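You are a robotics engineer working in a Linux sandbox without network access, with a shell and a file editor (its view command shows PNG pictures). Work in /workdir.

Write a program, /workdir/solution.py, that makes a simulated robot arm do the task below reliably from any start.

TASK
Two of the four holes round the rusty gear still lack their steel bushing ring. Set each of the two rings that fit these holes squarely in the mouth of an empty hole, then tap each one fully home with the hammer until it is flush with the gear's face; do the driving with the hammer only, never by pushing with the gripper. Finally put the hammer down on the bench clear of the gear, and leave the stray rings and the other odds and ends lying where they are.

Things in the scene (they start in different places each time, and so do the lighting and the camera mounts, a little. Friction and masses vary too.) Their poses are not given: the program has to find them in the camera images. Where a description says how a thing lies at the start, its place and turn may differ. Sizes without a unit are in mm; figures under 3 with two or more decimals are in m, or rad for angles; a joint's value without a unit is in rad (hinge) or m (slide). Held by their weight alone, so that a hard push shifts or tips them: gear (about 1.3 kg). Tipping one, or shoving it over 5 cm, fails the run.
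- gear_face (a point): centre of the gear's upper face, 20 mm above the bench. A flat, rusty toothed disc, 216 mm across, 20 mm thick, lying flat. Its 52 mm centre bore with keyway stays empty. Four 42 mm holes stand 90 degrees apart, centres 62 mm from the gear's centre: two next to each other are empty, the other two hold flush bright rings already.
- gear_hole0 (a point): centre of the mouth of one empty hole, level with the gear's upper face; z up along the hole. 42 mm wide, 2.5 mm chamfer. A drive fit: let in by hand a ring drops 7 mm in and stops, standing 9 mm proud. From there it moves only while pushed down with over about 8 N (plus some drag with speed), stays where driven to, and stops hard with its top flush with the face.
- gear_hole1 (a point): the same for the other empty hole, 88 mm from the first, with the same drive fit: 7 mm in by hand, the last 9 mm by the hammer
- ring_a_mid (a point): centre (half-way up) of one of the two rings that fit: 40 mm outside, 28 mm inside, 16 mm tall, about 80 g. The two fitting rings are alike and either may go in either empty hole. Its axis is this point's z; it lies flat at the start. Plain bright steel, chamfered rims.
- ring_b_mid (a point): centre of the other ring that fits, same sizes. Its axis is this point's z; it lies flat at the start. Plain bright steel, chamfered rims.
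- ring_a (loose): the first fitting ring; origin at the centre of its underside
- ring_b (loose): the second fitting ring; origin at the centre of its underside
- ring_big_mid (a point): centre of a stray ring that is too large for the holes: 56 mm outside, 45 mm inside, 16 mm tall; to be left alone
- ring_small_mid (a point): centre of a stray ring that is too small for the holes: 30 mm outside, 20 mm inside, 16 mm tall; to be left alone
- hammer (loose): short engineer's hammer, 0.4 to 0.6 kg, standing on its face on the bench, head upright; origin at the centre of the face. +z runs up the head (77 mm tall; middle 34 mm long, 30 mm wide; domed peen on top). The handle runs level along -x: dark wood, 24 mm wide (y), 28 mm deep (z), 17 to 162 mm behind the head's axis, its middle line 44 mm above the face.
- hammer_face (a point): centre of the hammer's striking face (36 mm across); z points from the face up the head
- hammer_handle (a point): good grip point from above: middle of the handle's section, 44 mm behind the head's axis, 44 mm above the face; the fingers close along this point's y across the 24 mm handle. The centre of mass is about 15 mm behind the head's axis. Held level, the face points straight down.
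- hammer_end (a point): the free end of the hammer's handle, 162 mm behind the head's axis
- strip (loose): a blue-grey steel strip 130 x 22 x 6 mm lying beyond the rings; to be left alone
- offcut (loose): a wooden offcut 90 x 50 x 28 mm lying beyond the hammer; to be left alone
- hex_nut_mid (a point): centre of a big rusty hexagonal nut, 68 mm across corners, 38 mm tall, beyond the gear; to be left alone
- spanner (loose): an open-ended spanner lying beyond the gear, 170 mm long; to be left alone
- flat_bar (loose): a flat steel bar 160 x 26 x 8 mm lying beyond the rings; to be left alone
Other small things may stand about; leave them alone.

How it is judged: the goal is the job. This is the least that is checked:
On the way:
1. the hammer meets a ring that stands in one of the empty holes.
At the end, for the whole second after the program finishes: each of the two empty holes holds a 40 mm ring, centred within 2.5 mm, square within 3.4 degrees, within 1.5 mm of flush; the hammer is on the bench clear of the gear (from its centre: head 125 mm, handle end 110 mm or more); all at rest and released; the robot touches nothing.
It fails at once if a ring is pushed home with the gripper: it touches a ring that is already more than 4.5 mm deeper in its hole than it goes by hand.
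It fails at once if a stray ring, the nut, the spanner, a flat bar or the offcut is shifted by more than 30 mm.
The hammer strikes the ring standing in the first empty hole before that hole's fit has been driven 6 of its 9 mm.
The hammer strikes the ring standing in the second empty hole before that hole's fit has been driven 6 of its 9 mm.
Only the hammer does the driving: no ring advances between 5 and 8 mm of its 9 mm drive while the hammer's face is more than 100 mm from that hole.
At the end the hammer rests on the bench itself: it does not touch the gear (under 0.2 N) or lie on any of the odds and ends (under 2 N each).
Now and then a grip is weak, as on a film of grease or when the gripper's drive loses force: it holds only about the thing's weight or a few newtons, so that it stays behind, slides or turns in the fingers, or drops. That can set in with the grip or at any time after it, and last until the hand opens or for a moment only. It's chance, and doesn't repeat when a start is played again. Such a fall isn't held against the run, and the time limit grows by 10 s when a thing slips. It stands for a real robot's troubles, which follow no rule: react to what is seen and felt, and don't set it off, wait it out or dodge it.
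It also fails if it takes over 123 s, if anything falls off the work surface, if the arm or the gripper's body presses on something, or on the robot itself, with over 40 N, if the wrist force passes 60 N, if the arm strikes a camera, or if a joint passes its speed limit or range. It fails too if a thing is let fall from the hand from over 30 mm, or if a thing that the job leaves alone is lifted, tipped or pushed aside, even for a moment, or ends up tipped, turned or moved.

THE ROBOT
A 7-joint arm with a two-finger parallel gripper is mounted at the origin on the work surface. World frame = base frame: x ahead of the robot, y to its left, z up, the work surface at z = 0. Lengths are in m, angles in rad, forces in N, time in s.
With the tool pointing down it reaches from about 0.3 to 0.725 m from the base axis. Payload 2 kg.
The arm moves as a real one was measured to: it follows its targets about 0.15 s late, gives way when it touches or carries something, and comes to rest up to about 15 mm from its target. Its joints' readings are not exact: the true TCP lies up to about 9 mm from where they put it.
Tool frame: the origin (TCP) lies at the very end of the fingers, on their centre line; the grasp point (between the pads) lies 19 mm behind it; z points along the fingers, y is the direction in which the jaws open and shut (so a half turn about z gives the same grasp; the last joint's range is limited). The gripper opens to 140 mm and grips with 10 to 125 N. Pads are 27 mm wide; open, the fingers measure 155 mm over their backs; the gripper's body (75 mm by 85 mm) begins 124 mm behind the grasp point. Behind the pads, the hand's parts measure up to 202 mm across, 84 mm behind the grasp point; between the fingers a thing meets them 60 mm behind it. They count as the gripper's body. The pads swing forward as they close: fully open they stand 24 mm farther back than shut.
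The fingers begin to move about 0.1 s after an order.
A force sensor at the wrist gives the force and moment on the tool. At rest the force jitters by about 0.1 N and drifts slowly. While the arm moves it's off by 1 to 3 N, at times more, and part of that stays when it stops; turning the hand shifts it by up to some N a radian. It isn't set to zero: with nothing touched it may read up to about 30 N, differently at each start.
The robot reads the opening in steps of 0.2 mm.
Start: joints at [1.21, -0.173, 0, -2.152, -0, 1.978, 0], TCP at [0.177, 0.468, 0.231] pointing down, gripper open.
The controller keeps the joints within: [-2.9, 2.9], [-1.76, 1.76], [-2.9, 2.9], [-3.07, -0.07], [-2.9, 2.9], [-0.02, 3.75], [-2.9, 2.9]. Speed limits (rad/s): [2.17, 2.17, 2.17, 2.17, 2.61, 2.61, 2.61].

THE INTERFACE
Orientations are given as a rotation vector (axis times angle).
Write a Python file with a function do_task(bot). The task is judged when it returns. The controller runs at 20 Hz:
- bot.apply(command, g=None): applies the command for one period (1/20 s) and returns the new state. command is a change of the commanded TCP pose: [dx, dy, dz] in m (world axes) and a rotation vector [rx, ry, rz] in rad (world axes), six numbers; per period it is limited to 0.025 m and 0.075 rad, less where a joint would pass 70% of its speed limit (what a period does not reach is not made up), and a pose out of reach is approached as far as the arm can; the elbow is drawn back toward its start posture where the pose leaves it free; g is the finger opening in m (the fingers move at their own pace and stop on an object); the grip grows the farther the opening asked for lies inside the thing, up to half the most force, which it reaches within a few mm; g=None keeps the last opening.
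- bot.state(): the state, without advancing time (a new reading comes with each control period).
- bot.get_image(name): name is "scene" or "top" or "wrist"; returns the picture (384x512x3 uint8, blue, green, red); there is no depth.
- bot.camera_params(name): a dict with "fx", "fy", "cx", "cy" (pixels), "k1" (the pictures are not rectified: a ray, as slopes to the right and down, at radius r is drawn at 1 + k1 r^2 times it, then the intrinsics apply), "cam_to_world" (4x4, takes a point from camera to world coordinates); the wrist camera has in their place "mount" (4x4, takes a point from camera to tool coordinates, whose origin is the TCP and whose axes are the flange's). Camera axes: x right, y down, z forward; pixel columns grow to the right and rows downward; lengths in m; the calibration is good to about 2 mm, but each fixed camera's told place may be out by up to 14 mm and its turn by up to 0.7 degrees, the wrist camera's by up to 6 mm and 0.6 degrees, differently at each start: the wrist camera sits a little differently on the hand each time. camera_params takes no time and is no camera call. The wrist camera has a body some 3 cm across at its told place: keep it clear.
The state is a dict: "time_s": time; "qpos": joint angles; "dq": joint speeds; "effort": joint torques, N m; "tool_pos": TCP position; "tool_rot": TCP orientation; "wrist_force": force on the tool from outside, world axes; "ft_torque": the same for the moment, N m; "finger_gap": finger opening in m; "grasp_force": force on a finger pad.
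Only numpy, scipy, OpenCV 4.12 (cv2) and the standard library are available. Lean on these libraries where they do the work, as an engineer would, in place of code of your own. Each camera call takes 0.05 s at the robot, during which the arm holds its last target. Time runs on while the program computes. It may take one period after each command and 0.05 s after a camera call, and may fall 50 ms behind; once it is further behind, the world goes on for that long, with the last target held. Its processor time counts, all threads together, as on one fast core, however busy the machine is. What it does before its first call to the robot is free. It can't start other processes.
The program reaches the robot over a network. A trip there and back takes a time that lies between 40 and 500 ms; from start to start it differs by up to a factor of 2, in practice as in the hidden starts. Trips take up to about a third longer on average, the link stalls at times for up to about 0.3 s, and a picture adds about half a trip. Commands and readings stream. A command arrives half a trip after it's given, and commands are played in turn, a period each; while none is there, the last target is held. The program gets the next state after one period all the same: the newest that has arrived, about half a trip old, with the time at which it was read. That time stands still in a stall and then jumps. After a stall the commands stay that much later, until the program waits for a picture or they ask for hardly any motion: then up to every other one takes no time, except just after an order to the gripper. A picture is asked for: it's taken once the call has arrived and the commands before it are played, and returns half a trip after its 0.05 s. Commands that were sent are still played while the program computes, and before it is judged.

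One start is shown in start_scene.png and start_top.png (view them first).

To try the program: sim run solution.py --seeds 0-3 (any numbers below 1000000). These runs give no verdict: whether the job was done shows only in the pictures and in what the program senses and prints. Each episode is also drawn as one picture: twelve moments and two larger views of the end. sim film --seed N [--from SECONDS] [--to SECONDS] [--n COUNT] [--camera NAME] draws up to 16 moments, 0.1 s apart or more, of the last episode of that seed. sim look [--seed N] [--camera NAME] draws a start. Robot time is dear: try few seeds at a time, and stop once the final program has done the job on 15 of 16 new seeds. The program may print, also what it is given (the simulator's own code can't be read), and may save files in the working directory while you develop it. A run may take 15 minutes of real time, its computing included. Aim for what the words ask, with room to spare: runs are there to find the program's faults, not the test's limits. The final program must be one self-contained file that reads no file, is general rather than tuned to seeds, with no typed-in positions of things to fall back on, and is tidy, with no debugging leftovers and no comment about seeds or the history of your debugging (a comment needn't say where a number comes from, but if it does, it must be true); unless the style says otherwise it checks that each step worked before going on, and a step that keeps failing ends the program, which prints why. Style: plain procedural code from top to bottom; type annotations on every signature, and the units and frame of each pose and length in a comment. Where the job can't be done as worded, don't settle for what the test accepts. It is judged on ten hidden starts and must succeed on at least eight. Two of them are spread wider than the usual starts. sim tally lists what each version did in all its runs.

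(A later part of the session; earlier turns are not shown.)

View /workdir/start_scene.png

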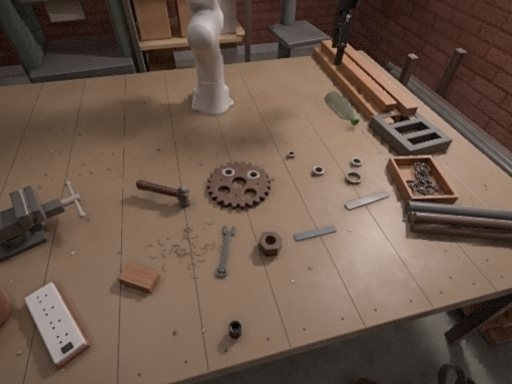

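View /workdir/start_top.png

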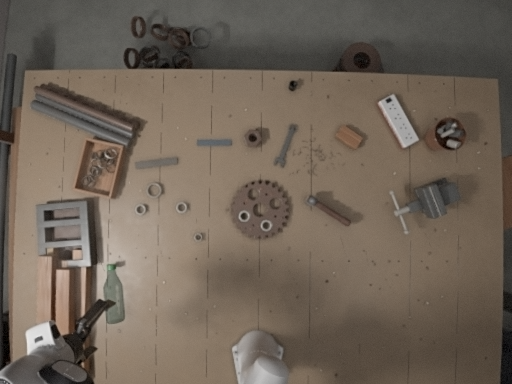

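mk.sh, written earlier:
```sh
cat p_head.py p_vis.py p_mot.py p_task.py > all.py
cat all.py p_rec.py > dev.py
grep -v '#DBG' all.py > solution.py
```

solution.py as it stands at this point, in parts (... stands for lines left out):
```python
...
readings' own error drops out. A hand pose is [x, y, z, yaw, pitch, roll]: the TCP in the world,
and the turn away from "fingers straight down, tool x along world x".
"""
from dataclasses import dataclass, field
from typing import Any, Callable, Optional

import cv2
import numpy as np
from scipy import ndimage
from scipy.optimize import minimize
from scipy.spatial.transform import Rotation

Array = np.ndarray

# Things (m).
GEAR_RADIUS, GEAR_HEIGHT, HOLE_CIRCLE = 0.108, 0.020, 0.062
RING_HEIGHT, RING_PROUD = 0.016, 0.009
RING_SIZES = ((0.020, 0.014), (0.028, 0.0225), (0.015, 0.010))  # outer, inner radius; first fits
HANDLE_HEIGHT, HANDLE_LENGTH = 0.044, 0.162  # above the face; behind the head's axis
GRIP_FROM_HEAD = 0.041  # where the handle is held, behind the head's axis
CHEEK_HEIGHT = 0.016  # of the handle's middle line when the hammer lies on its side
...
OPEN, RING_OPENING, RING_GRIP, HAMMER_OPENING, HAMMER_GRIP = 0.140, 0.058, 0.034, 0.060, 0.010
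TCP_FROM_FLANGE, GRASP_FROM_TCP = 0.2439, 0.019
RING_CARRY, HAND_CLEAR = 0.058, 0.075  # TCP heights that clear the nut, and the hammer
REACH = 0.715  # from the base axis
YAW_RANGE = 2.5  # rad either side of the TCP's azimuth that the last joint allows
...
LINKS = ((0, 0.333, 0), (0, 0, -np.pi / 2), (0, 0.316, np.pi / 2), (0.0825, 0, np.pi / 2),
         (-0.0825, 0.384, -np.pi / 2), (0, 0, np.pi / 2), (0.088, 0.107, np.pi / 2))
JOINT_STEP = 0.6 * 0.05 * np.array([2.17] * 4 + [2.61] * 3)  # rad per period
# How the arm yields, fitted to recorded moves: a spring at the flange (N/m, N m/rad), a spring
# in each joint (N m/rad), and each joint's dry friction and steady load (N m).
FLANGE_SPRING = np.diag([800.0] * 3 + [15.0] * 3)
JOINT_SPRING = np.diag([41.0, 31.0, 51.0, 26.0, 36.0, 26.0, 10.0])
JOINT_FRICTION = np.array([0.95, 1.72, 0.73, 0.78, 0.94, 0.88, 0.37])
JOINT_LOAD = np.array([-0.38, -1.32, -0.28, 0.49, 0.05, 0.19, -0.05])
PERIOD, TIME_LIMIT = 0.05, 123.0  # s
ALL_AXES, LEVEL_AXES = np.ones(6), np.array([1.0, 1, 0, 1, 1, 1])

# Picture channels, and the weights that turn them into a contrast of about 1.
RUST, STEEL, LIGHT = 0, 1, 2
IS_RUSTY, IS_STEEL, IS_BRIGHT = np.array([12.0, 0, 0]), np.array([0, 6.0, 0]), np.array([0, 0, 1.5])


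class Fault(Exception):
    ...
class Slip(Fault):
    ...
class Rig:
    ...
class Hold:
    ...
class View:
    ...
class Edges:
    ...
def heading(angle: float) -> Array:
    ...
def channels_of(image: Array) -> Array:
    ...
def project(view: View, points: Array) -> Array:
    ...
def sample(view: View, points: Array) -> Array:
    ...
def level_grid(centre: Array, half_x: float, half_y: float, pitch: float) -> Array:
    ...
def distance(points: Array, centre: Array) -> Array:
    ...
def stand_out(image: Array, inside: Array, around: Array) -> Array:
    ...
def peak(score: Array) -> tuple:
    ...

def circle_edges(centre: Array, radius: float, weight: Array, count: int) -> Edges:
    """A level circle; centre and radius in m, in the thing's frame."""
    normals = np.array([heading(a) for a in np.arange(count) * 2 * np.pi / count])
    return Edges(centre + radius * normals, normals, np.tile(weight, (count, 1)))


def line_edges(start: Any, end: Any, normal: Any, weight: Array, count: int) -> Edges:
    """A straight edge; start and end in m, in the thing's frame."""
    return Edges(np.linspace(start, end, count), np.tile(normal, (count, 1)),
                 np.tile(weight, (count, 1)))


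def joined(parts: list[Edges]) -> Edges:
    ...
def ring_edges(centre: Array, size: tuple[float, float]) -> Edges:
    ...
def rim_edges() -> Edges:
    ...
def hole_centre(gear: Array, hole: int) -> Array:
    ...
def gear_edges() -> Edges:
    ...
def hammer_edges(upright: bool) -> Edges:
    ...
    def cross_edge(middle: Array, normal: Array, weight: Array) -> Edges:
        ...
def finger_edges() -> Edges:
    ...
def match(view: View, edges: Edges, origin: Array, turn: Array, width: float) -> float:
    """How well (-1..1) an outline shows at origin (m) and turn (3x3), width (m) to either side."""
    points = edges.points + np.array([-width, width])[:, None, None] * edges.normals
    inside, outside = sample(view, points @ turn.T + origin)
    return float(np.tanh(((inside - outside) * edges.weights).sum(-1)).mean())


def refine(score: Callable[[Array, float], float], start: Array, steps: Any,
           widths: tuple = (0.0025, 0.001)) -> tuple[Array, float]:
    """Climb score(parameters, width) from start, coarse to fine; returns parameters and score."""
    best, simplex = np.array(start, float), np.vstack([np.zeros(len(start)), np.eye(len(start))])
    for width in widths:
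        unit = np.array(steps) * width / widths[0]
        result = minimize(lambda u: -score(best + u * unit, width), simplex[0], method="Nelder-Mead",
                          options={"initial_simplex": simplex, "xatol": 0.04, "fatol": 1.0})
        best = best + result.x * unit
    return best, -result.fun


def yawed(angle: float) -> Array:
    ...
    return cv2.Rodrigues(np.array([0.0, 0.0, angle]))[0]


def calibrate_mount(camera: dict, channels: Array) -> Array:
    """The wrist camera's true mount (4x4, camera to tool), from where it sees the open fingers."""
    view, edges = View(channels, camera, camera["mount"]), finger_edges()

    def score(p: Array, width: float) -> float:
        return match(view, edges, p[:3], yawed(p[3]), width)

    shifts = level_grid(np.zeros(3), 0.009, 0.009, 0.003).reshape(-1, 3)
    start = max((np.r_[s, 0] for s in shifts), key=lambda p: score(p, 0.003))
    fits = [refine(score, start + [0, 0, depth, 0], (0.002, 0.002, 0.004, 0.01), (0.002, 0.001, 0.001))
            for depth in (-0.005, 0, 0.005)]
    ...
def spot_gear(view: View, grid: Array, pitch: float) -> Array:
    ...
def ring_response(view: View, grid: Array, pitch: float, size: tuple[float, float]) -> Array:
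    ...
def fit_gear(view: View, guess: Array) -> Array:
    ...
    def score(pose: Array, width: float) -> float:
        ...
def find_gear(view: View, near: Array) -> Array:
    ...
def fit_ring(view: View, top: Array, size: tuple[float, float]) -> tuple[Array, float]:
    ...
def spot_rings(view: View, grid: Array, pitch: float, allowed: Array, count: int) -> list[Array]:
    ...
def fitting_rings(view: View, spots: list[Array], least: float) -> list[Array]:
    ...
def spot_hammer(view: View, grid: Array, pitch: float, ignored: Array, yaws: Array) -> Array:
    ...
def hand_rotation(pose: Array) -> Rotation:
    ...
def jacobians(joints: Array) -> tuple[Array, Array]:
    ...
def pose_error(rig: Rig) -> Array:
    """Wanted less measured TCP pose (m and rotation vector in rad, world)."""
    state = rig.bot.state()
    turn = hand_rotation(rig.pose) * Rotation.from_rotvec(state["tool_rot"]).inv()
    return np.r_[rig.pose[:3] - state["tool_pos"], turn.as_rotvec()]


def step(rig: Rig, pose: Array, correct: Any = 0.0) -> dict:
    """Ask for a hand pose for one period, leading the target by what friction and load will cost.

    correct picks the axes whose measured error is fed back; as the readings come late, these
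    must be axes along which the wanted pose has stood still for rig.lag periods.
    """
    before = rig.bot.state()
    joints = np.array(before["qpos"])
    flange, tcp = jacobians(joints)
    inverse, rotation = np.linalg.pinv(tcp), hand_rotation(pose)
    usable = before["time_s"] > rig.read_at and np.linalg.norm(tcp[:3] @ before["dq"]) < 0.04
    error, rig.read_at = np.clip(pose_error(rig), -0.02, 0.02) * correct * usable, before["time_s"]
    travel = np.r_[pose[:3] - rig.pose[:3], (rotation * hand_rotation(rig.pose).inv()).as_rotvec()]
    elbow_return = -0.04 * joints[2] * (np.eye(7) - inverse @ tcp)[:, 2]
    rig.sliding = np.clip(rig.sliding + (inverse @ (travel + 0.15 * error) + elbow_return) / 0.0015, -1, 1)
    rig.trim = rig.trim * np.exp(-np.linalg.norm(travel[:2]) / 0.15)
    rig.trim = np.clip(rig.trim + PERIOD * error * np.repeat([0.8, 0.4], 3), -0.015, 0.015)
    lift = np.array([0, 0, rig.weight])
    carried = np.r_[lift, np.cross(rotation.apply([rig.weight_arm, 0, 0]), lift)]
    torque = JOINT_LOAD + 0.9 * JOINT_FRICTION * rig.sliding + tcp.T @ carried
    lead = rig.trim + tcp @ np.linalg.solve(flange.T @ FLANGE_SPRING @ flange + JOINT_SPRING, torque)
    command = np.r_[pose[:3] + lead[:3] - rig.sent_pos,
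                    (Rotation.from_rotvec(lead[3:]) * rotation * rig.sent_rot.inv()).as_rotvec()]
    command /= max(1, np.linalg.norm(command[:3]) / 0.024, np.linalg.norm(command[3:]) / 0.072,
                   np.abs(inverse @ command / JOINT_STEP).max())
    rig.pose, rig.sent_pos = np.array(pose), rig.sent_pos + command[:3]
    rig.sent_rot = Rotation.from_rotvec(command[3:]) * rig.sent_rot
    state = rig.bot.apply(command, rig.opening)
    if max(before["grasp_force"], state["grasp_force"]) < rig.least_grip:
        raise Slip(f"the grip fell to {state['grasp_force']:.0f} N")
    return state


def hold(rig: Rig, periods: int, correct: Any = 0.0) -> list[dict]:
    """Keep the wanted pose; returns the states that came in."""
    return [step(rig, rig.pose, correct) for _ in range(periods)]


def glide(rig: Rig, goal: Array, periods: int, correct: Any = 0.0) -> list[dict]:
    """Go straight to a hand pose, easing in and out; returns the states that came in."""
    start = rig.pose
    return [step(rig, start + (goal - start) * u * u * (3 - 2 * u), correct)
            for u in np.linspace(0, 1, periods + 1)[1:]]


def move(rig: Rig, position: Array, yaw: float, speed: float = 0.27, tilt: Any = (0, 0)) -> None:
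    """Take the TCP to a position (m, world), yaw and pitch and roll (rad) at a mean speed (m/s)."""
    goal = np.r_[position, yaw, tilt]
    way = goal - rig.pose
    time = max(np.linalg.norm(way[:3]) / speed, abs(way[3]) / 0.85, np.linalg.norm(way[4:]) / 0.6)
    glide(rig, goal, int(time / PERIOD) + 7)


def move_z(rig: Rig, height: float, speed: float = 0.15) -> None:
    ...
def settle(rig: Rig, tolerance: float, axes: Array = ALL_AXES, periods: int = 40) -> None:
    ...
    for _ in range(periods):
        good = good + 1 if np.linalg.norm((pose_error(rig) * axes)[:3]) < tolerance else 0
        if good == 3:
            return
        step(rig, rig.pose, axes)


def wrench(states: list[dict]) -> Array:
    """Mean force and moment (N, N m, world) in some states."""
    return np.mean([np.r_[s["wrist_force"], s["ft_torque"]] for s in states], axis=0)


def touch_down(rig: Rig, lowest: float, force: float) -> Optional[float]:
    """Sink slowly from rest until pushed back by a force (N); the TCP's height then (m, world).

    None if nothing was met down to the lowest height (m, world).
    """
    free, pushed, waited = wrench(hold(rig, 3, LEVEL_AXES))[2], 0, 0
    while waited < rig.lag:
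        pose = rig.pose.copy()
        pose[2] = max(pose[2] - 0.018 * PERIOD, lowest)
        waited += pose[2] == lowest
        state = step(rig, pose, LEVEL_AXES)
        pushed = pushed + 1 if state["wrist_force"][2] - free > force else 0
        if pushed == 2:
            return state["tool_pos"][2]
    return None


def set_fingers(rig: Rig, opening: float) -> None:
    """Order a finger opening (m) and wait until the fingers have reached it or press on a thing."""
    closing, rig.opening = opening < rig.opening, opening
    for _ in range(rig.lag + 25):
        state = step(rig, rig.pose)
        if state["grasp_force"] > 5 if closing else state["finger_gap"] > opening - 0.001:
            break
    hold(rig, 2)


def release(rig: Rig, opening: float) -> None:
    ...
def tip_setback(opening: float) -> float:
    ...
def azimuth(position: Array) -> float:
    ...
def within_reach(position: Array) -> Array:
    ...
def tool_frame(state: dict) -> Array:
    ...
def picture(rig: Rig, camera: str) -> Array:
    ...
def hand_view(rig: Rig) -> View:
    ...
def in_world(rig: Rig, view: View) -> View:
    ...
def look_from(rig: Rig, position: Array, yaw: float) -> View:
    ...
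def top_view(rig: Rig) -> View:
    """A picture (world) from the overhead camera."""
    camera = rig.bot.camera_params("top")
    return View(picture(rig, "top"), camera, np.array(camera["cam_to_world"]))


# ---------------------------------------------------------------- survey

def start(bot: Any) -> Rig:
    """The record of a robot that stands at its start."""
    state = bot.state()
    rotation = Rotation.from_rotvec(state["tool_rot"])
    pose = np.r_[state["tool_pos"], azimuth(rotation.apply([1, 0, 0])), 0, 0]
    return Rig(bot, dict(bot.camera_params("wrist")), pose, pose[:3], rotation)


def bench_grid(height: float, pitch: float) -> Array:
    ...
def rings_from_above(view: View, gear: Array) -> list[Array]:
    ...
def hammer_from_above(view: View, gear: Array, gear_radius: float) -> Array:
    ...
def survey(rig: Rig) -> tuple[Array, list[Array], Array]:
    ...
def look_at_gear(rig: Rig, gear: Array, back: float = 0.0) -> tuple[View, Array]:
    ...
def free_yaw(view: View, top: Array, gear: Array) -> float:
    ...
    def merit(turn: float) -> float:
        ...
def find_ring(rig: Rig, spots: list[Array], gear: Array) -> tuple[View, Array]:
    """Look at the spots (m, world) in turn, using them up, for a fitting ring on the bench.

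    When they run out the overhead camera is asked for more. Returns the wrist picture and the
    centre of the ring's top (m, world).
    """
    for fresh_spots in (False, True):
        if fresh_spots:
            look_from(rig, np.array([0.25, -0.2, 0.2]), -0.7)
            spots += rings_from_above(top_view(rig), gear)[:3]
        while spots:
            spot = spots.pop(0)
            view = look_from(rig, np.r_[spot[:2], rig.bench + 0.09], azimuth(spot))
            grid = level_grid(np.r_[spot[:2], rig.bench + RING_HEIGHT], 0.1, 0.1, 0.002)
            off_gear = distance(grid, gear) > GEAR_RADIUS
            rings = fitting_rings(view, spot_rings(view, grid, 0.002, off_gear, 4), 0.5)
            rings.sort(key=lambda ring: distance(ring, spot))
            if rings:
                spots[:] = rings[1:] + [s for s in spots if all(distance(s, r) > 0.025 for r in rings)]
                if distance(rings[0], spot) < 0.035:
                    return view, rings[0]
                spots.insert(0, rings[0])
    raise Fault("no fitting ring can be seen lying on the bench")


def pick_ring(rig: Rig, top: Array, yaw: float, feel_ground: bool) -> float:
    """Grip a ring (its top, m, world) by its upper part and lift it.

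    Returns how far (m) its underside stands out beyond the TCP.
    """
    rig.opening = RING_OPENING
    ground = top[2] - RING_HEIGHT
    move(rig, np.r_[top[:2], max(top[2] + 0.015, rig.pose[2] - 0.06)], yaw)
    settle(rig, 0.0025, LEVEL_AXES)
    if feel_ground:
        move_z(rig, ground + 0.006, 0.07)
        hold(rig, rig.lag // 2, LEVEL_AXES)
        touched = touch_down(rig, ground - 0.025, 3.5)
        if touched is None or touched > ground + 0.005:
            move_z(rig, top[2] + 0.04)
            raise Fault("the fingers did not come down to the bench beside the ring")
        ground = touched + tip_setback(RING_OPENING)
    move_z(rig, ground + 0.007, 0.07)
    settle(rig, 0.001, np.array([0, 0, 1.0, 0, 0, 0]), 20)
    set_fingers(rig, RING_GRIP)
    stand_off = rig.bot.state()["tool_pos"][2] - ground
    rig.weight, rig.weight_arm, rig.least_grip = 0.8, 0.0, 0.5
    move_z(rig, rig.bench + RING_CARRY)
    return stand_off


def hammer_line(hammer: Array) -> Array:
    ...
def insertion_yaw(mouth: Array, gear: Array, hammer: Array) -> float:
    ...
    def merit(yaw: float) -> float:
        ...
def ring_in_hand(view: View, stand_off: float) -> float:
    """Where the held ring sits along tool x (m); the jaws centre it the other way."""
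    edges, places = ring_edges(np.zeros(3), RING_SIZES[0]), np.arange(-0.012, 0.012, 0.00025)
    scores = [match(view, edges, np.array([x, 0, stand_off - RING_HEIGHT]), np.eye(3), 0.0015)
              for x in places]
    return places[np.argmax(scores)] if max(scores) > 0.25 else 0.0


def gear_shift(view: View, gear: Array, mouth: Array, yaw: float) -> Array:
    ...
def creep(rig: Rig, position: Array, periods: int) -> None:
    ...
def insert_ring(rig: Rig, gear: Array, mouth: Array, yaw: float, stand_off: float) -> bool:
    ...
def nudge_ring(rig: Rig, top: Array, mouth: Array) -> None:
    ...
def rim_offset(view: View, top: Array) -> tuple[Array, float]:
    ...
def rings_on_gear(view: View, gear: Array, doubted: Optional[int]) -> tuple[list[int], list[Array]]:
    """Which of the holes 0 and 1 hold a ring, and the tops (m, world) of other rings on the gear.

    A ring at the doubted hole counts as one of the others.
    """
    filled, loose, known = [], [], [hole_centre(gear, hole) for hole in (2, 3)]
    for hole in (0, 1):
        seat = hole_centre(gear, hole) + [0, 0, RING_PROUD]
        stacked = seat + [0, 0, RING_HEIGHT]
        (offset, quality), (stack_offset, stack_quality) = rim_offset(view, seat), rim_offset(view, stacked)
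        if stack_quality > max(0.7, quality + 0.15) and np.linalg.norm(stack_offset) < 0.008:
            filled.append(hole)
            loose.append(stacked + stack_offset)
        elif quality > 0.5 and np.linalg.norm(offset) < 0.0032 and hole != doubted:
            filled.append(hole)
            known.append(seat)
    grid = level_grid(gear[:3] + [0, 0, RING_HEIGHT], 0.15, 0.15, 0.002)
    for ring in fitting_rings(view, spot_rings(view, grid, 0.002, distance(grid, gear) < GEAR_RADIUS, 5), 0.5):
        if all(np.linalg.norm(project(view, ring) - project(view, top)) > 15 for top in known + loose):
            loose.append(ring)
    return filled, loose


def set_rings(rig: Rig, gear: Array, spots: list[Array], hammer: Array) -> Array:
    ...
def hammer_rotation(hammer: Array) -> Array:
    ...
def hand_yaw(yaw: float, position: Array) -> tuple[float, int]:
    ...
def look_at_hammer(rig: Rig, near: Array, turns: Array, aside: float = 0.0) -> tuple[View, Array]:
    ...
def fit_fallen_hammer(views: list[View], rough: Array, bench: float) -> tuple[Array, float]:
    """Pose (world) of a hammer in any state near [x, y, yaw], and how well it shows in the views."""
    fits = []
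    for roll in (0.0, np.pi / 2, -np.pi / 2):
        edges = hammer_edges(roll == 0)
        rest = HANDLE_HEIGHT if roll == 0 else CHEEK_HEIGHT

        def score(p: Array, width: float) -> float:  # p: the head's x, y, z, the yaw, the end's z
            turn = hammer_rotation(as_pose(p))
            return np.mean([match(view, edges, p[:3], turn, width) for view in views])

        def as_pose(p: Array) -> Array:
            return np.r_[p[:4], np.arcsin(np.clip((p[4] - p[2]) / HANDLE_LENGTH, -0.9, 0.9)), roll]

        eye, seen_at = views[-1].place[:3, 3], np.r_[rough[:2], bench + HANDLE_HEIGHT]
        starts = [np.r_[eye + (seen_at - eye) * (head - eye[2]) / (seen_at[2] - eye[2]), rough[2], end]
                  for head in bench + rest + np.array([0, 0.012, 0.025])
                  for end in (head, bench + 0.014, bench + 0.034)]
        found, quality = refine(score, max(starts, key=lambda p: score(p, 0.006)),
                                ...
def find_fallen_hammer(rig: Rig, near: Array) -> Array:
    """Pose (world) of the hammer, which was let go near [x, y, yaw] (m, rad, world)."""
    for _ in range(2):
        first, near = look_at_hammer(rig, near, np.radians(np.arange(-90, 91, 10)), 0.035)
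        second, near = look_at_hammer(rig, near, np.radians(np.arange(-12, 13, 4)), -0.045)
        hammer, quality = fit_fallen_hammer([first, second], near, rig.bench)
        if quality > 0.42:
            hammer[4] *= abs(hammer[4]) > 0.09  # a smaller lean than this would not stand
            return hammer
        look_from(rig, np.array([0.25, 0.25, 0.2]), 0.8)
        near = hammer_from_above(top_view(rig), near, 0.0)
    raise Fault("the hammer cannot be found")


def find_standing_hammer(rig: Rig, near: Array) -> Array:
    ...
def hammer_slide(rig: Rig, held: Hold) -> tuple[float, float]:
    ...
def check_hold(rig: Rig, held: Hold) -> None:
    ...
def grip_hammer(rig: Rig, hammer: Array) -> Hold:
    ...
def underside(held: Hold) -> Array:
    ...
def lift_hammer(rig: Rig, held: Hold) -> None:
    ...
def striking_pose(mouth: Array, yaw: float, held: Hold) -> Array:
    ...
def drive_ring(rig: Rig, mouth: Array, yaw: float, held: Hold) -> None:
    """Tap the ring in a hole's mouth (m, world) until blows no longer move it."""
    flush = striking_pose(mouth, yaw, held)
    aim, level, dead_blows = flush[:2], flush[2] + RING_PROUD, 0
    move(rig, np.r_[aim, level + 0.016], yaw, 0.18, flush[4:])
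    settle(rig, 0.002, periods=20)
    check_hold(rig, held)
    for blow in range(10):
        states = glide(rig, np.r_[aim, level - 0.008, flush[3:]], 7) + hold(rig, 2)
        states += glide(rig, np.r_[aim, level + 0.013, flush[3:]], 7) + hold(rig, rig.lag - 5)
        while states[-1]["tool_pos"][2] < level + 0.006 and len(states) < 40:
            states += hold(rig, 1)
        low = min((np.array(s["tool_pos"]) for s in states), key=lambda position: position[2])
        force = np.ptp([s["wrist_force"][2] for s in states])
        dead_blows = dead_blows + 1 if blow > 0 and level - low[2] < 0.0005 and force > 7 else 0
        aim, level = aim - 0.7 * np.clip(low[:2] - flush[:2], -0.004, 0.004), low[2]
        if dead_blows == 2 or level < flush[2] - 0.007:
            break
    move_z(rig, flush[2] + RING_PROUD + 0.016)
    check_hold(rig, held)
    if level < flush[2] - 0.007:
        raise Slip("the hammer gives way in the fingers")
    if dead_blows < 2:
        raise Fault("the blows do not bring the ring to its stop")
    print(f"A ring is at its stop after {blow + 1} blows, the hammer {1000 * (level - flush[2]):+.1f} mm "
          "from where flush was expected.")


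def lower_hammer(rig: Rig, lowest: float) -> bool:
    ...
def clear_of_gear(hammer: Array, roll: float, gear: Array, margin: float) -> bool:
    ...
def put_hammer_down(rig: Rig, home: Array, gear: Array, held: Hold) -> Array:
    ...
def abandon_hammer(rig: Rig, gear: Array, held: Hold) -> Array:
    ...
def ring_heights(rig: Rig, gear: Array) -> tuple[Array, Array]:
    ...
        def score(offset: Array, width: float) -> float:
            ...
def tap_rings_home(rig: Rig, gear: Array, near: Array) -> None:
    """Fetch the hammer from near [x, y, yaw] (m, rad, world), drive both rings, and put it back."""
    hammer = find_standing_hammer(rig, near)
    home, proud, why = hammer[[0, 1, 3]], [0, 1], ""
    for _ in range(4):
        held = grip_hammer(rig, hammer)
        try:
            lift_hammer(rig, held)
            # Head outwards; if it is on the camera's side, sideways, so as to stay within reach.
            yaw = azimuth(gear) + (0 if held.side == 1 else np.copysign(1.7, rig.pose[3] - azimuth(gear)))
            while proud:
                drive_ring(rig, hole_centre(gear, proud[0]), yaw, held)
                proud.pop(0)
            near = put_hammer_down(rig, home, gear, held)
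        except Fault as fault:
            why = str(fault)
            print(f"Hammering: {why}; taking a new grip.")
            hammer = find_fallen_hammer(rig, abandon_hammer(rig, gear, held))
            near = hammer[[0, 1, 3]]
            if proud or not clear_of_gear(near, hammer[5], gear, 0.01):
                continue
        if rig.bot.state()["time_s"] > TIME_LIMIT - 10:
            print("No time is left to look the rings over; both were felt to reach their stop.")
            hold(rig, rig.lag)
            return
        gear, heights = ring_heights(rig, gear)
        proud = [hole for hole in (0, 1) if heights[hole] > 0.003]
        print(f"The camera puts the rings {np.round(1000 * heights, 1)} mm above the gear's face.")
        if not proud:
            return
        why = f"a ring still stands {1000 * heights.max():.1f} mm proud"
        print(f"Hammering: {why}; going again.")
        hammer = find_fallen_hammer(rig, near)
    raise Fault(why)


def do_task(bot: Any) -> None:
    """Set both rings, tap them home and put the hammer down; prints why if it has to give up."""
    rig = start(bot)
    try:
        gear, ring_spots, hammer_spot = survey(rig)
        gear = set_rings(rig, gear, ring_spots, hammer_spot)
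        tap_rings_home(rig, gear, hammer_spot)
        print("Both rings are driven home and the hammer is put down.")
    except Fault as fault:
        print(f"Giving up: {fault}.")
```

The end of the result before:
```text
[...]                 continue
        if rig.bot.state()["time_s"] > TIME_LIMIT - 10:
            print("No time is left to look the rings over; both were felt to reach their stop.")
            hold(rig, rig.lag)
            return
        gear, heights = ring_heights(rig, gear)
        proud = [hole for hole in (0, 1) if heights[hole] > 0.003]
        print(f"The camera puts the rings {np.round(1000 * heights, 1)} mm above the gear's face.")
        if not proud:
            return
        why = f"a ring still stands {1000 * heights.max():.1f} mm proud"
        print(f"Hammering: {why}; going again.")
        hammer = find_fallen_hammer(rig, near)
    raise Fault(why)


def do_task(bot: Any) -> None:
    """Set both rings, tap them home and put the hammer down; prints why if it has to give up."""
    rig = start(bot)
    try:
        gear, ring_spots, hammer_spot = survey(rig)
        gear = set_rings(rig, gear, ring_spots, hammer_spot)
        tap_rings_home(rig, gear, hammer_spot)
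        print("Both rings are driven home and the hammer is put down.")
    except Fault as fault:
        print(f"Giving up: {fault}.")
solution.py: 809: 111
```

```bash
cd /workdir; python - <<'E'
s=open('p_mot.py').read()
a=s.index('def wrench');b=s.index('def touch_down')
s=s[:a]+s[b:]
s=s.replace("    free, pushed, waited = wrench(hold(rig, 3, LEVEL_AXES))[2], 0, 0\n","    free = np.mean([state[\"wrist_force\"][2] for state in hold(rig, 3, LEVEL_AXES)])\n    pushed = waited = 0\n")
s=s.replace("def glide(rig: Rig, goal: Array, periods: int, correct: Any = 0.0)","def glide(rig: Rig, goal: Array, periods: int)").replace("(3 - 2 * u), correct)\n            for u","(3 - 2 * u))\n            for u")
s=s.replace("correct: Any = 0.0","correct: Array = NO_AXES").replace("tilt: Any = (0, 0)","tilt: ArrayLike = (0, 0)")
s=s.replace("    elbow_return =","    # Which way each joint is to slide; the controller also draws the elbow back by itself.\n    elbow_return =")
s=s.replace("    lift = np.array([0, 0, rig.weight])","    # The lead (m and rad, world) at which the arm's springs supply friction and load.\n    lift = np.array([0, 0, rig.weight])")
s=s.replace("    must be axes along which the wanted pose has stood still for rig.lag periods.\n","    must be axes along which the wanted pose has stood still for rig.lag periods.\n    Raises Slip if the grip on a carried thing fails.\n")
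s=s.replace('''        if state["grasp_force"] > 5 if closing else state["finger_gap"] > opening - 0.001:
''','''        if (state["grasp_force"] > 5) if closing else (state["finger_gap"] > opening - 0.001):
''')
s=s.replace('''    camera = rig.bot.camera_params("top")
    return View(picture(rig, "top"), camera, np.array(camera["cam_to_world"]))
''','''    camera = rig.bot.camera_params("top")
    return View(picture(rig, "top"), camera, np.array(camera["cam_to_world"]))


def stand_aside(rig: Rig, bearing: float) -> None:
    """Draw the hand up and in at a bearing (rad) from the base, out of the overhead camera's way."""
    move(rig, 0.32 * heading(bearing) + [0, 0, 0.2], bearing)
    hold(rig, 4)
''')
open('p_mot.py','w').write(s)
s=open('p_head.py').read()
s=s.replace("ALL_AXES, LEVEL_AXES = np.ones(6), np.array([1.0, 1, 0, 1, 1, 1])","# Masks on a pose error (x, y, z, then the turn).\nALL_AXES, NO_AXES = np.ones(6), np.zeros(6)\nLEVEL_AXES, HEIGHT_AXIS = np.array([1.0, 1, 0, 1, 1, 1]), np.array([0, 0, 1.0, 0, 0, 0])")
s=s.replace("import numpy as np\n","import numpy as np\nfrom numpy.typing import ArrayLike\n")
open('p_head.py','w').write(s)
s=open('p_vis.py').read()
s=s.replace("start: Any, end: Any, normal: Any","start: ArrayLike, end: ArrayLike, normal: ArrayLike").replace("steps: Any","steps: ArrayLike").replace("widths: tuple =","widths: tuple[float, ...] =")
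s=s.replace('"""Climb score(parameters, width) from start, coarse to fine; returns parameters and score."""','"""Climb score(parameters, edge width in m), coarse to fine; returns parameters and score."""')
s=s.replace("    def score(p: Array, width: float) -> float:\n        return match(view, edges, p[:3], yawed(p[3]), width)","    def score(p: Array, width: float) -> float:  # p: the fingers' shift (m, tool frame) and turn (rad)\n        return match(view, edges, p[:3], yawed(p[3]), width)")
open('p_vis.py','w').write(s)
s=open('p_task.py').read()
s=s.replace("def start(bot","def make_rig(bot").replace("rig = start(bot)","rig = make_rig(bot)")
s=s.replace("look_from(rig, np.array([0.25, -0.2, 0.2]), -0.7)","stand_aside(rig, -0.7)").replace("look_from(rig, np.array([0.25, 0.25, 0.2]), 0.8)","stand_aside(rig, 0.8)")
s=s.replace("np.array([0, 0, 1.0, 0, 0, 0])","HEIGHT_AXIS").replace("a smaller lean than this would not stand","from a smaller lean (rad) it rights itself")
s=s.replace('''    for ring in fitting_rings(view, spot_rings(view, grid, 0.002, distance(grid, gear) < GEAR_RADIUS, 5), 0.5):
''','''    spots = spot_rings(view, grid, 0.002, distance(grid, gear) < GEAR_RADIUS, 5)
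    for ring in fitting_rings(view, spots, 0.5):
''')
s=s.replace('''        def score(p: Array, width: float) -> float:  # p: the head's x, y, z, the yaw, the end's z
            turn = hammer_rotation(as_pose(p))
            return np.mean([match(view, edges, p[:3], turn, width) for view in views])

        def as_pose(p: Array) -> Array:
            return np.r_[p[:4], np.arcsin(np.clip((p[4] - p[2]) / HANDLE_LENGTH, -0.9, 0.9)), roll]
''','''        def as_pose(p: Array) -> Array:  # p: the head's x, y, z, the yaw, the end's z (m, rad, world)
            return np.r_[p[:4], np.arcsin(np.clip((p[4] - p[2]) / HANDLE_LENGTH, -0.9, 0.9)), roll]

        def score(p: Array, width: float) -> float:
            turn = hammer_rotation(as_pose(p))
            return np.mean([match(view, edges, p[:3], turn, width) for view in views])
''')
s=s.replace("    aim, level, dead_blows = flush[:2], flush[2] + RING_PROUD, 0\n","    # aim: the TCP's x and y; level: its height with the hammer on the ring (m, world).\n    aim, level, dead_blows = flush[:2], flush[2] + RING_PROUD, 0\n")
s=s.replace('"""Where the held ring sits along tool x (m); the jaws centre it the other way."""','"""Where along tool x (m) a ring sits whose underside is stand_off (m) beyond the TCP."""')
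s=s.replace('''    Returns how far (m) its underside stands out beyond the TCP.''','''    With feel_ground the grip's height is set by touching the bench beside the ring.
    Returns how far (m) its underside stands out beyond the TCP.''')
s=s.replace("f\"Hammering: {why}; taking a new grip.\"","f\"Hammering: {why}; looking for the hammer again.\"")
open('p_task.py','w').write(s)
E
sh mk.sh; python -c "
import ast
t=ast.parse(open('solution.py').read())
for n in ast.walk(t):
    if isinstance(n,ast.FunctionDef) and (n.returns is None or any(a.annotation is None for a in n.args.args)):print('unannotated',n.name)
import solution"; wc -l solution.py; sim run solution.py --seeds 100-103
```

```text
1158 solution.py
seed 100: ran (91.89 s, 0.81 s of it while the program computed)
  peaks (forces smoothed over 0.04 s; joint_speed as a share of its limit): {'wrist_N': 13.39, 'joint_speed': 0.47}
  printed:
    Hammering: the grip fell to 13 N; looking for the hammer again.
    A ring is at its stop after 5 blows, the hammer -0.7 mm from where flush was expected.
    A ring is at its stop after 5 blows, the hammer -1.4 mm from where flush was expected.
    The camera puts the rings [0.  0.6] mm above the gear's face.
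    Both rings are driven home and the hammer is put down.
seed 101: ran (72.15 s, 0.61 s of it while the program computed)
  peaks (forces smoothed over 0.04 s; joint_speed as a share of its limit): {'wrist_N': 27.39, 'joint_speed': 0.35}
  printed:
    A ring is at its stop after 4 blows, the hammer -0.5 mm from where flush was expected.
    A ring is at its stop after 4 blows, the hammer -1.4 mm from where flush was expected.
    The camera puts the rings [-2.6 -0.5] mm above the gear's face.
    Both rings are driven home and the hammer is put down.
seed 102: ran (88.11 s, 0.57 s of it while the program computed)
  peaks (forces smoothed over 0.04 s; joint_speed as a share of its limit): {'wrist_N': 20.46, 'joint_speed': 0.36}
  printed:
    A ring is at its stop after 7 blows, the hammer -1.1 mm from where flush was expected.
    A ring is at its stop after 4 blows, the hammer -1.4 mm from where flush was expected.
    The camera puts the rings [-2.   2.1] mm above the gear's face.
    Both rings are driven home and the hammer is put down.
seed 103: ran (85.28 s, 0.57 s of it while the program computed)
  peaks (forces smoothed over 0.04 s; joint_speed as a share of its limit): {'wrist_N': 17.31, 'joint_speed': 0.34}
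  printed:
    A ring is at its stop after 5 blows, the hammer +1.6 mm from where flush was expected.
    A ring is at its stop after 5 blows, the hammer +0.9 mm from where flush was expected.
    The camera puts the rings [-1.8 -0.9] mm above the gear's face.
    Both rings are driven home and the hammer is put down.
seed 100 drawn, picture: /workdir/pics/film_21_100.png
seed 101 drawn, picture: /workdir/pics/film_21_101.png
seed 102 drawn, picture: /workdir/pics/film_21_102.png
seed 103 drawn, picture: /workdir/pics/film_21_103.png
4 run
```

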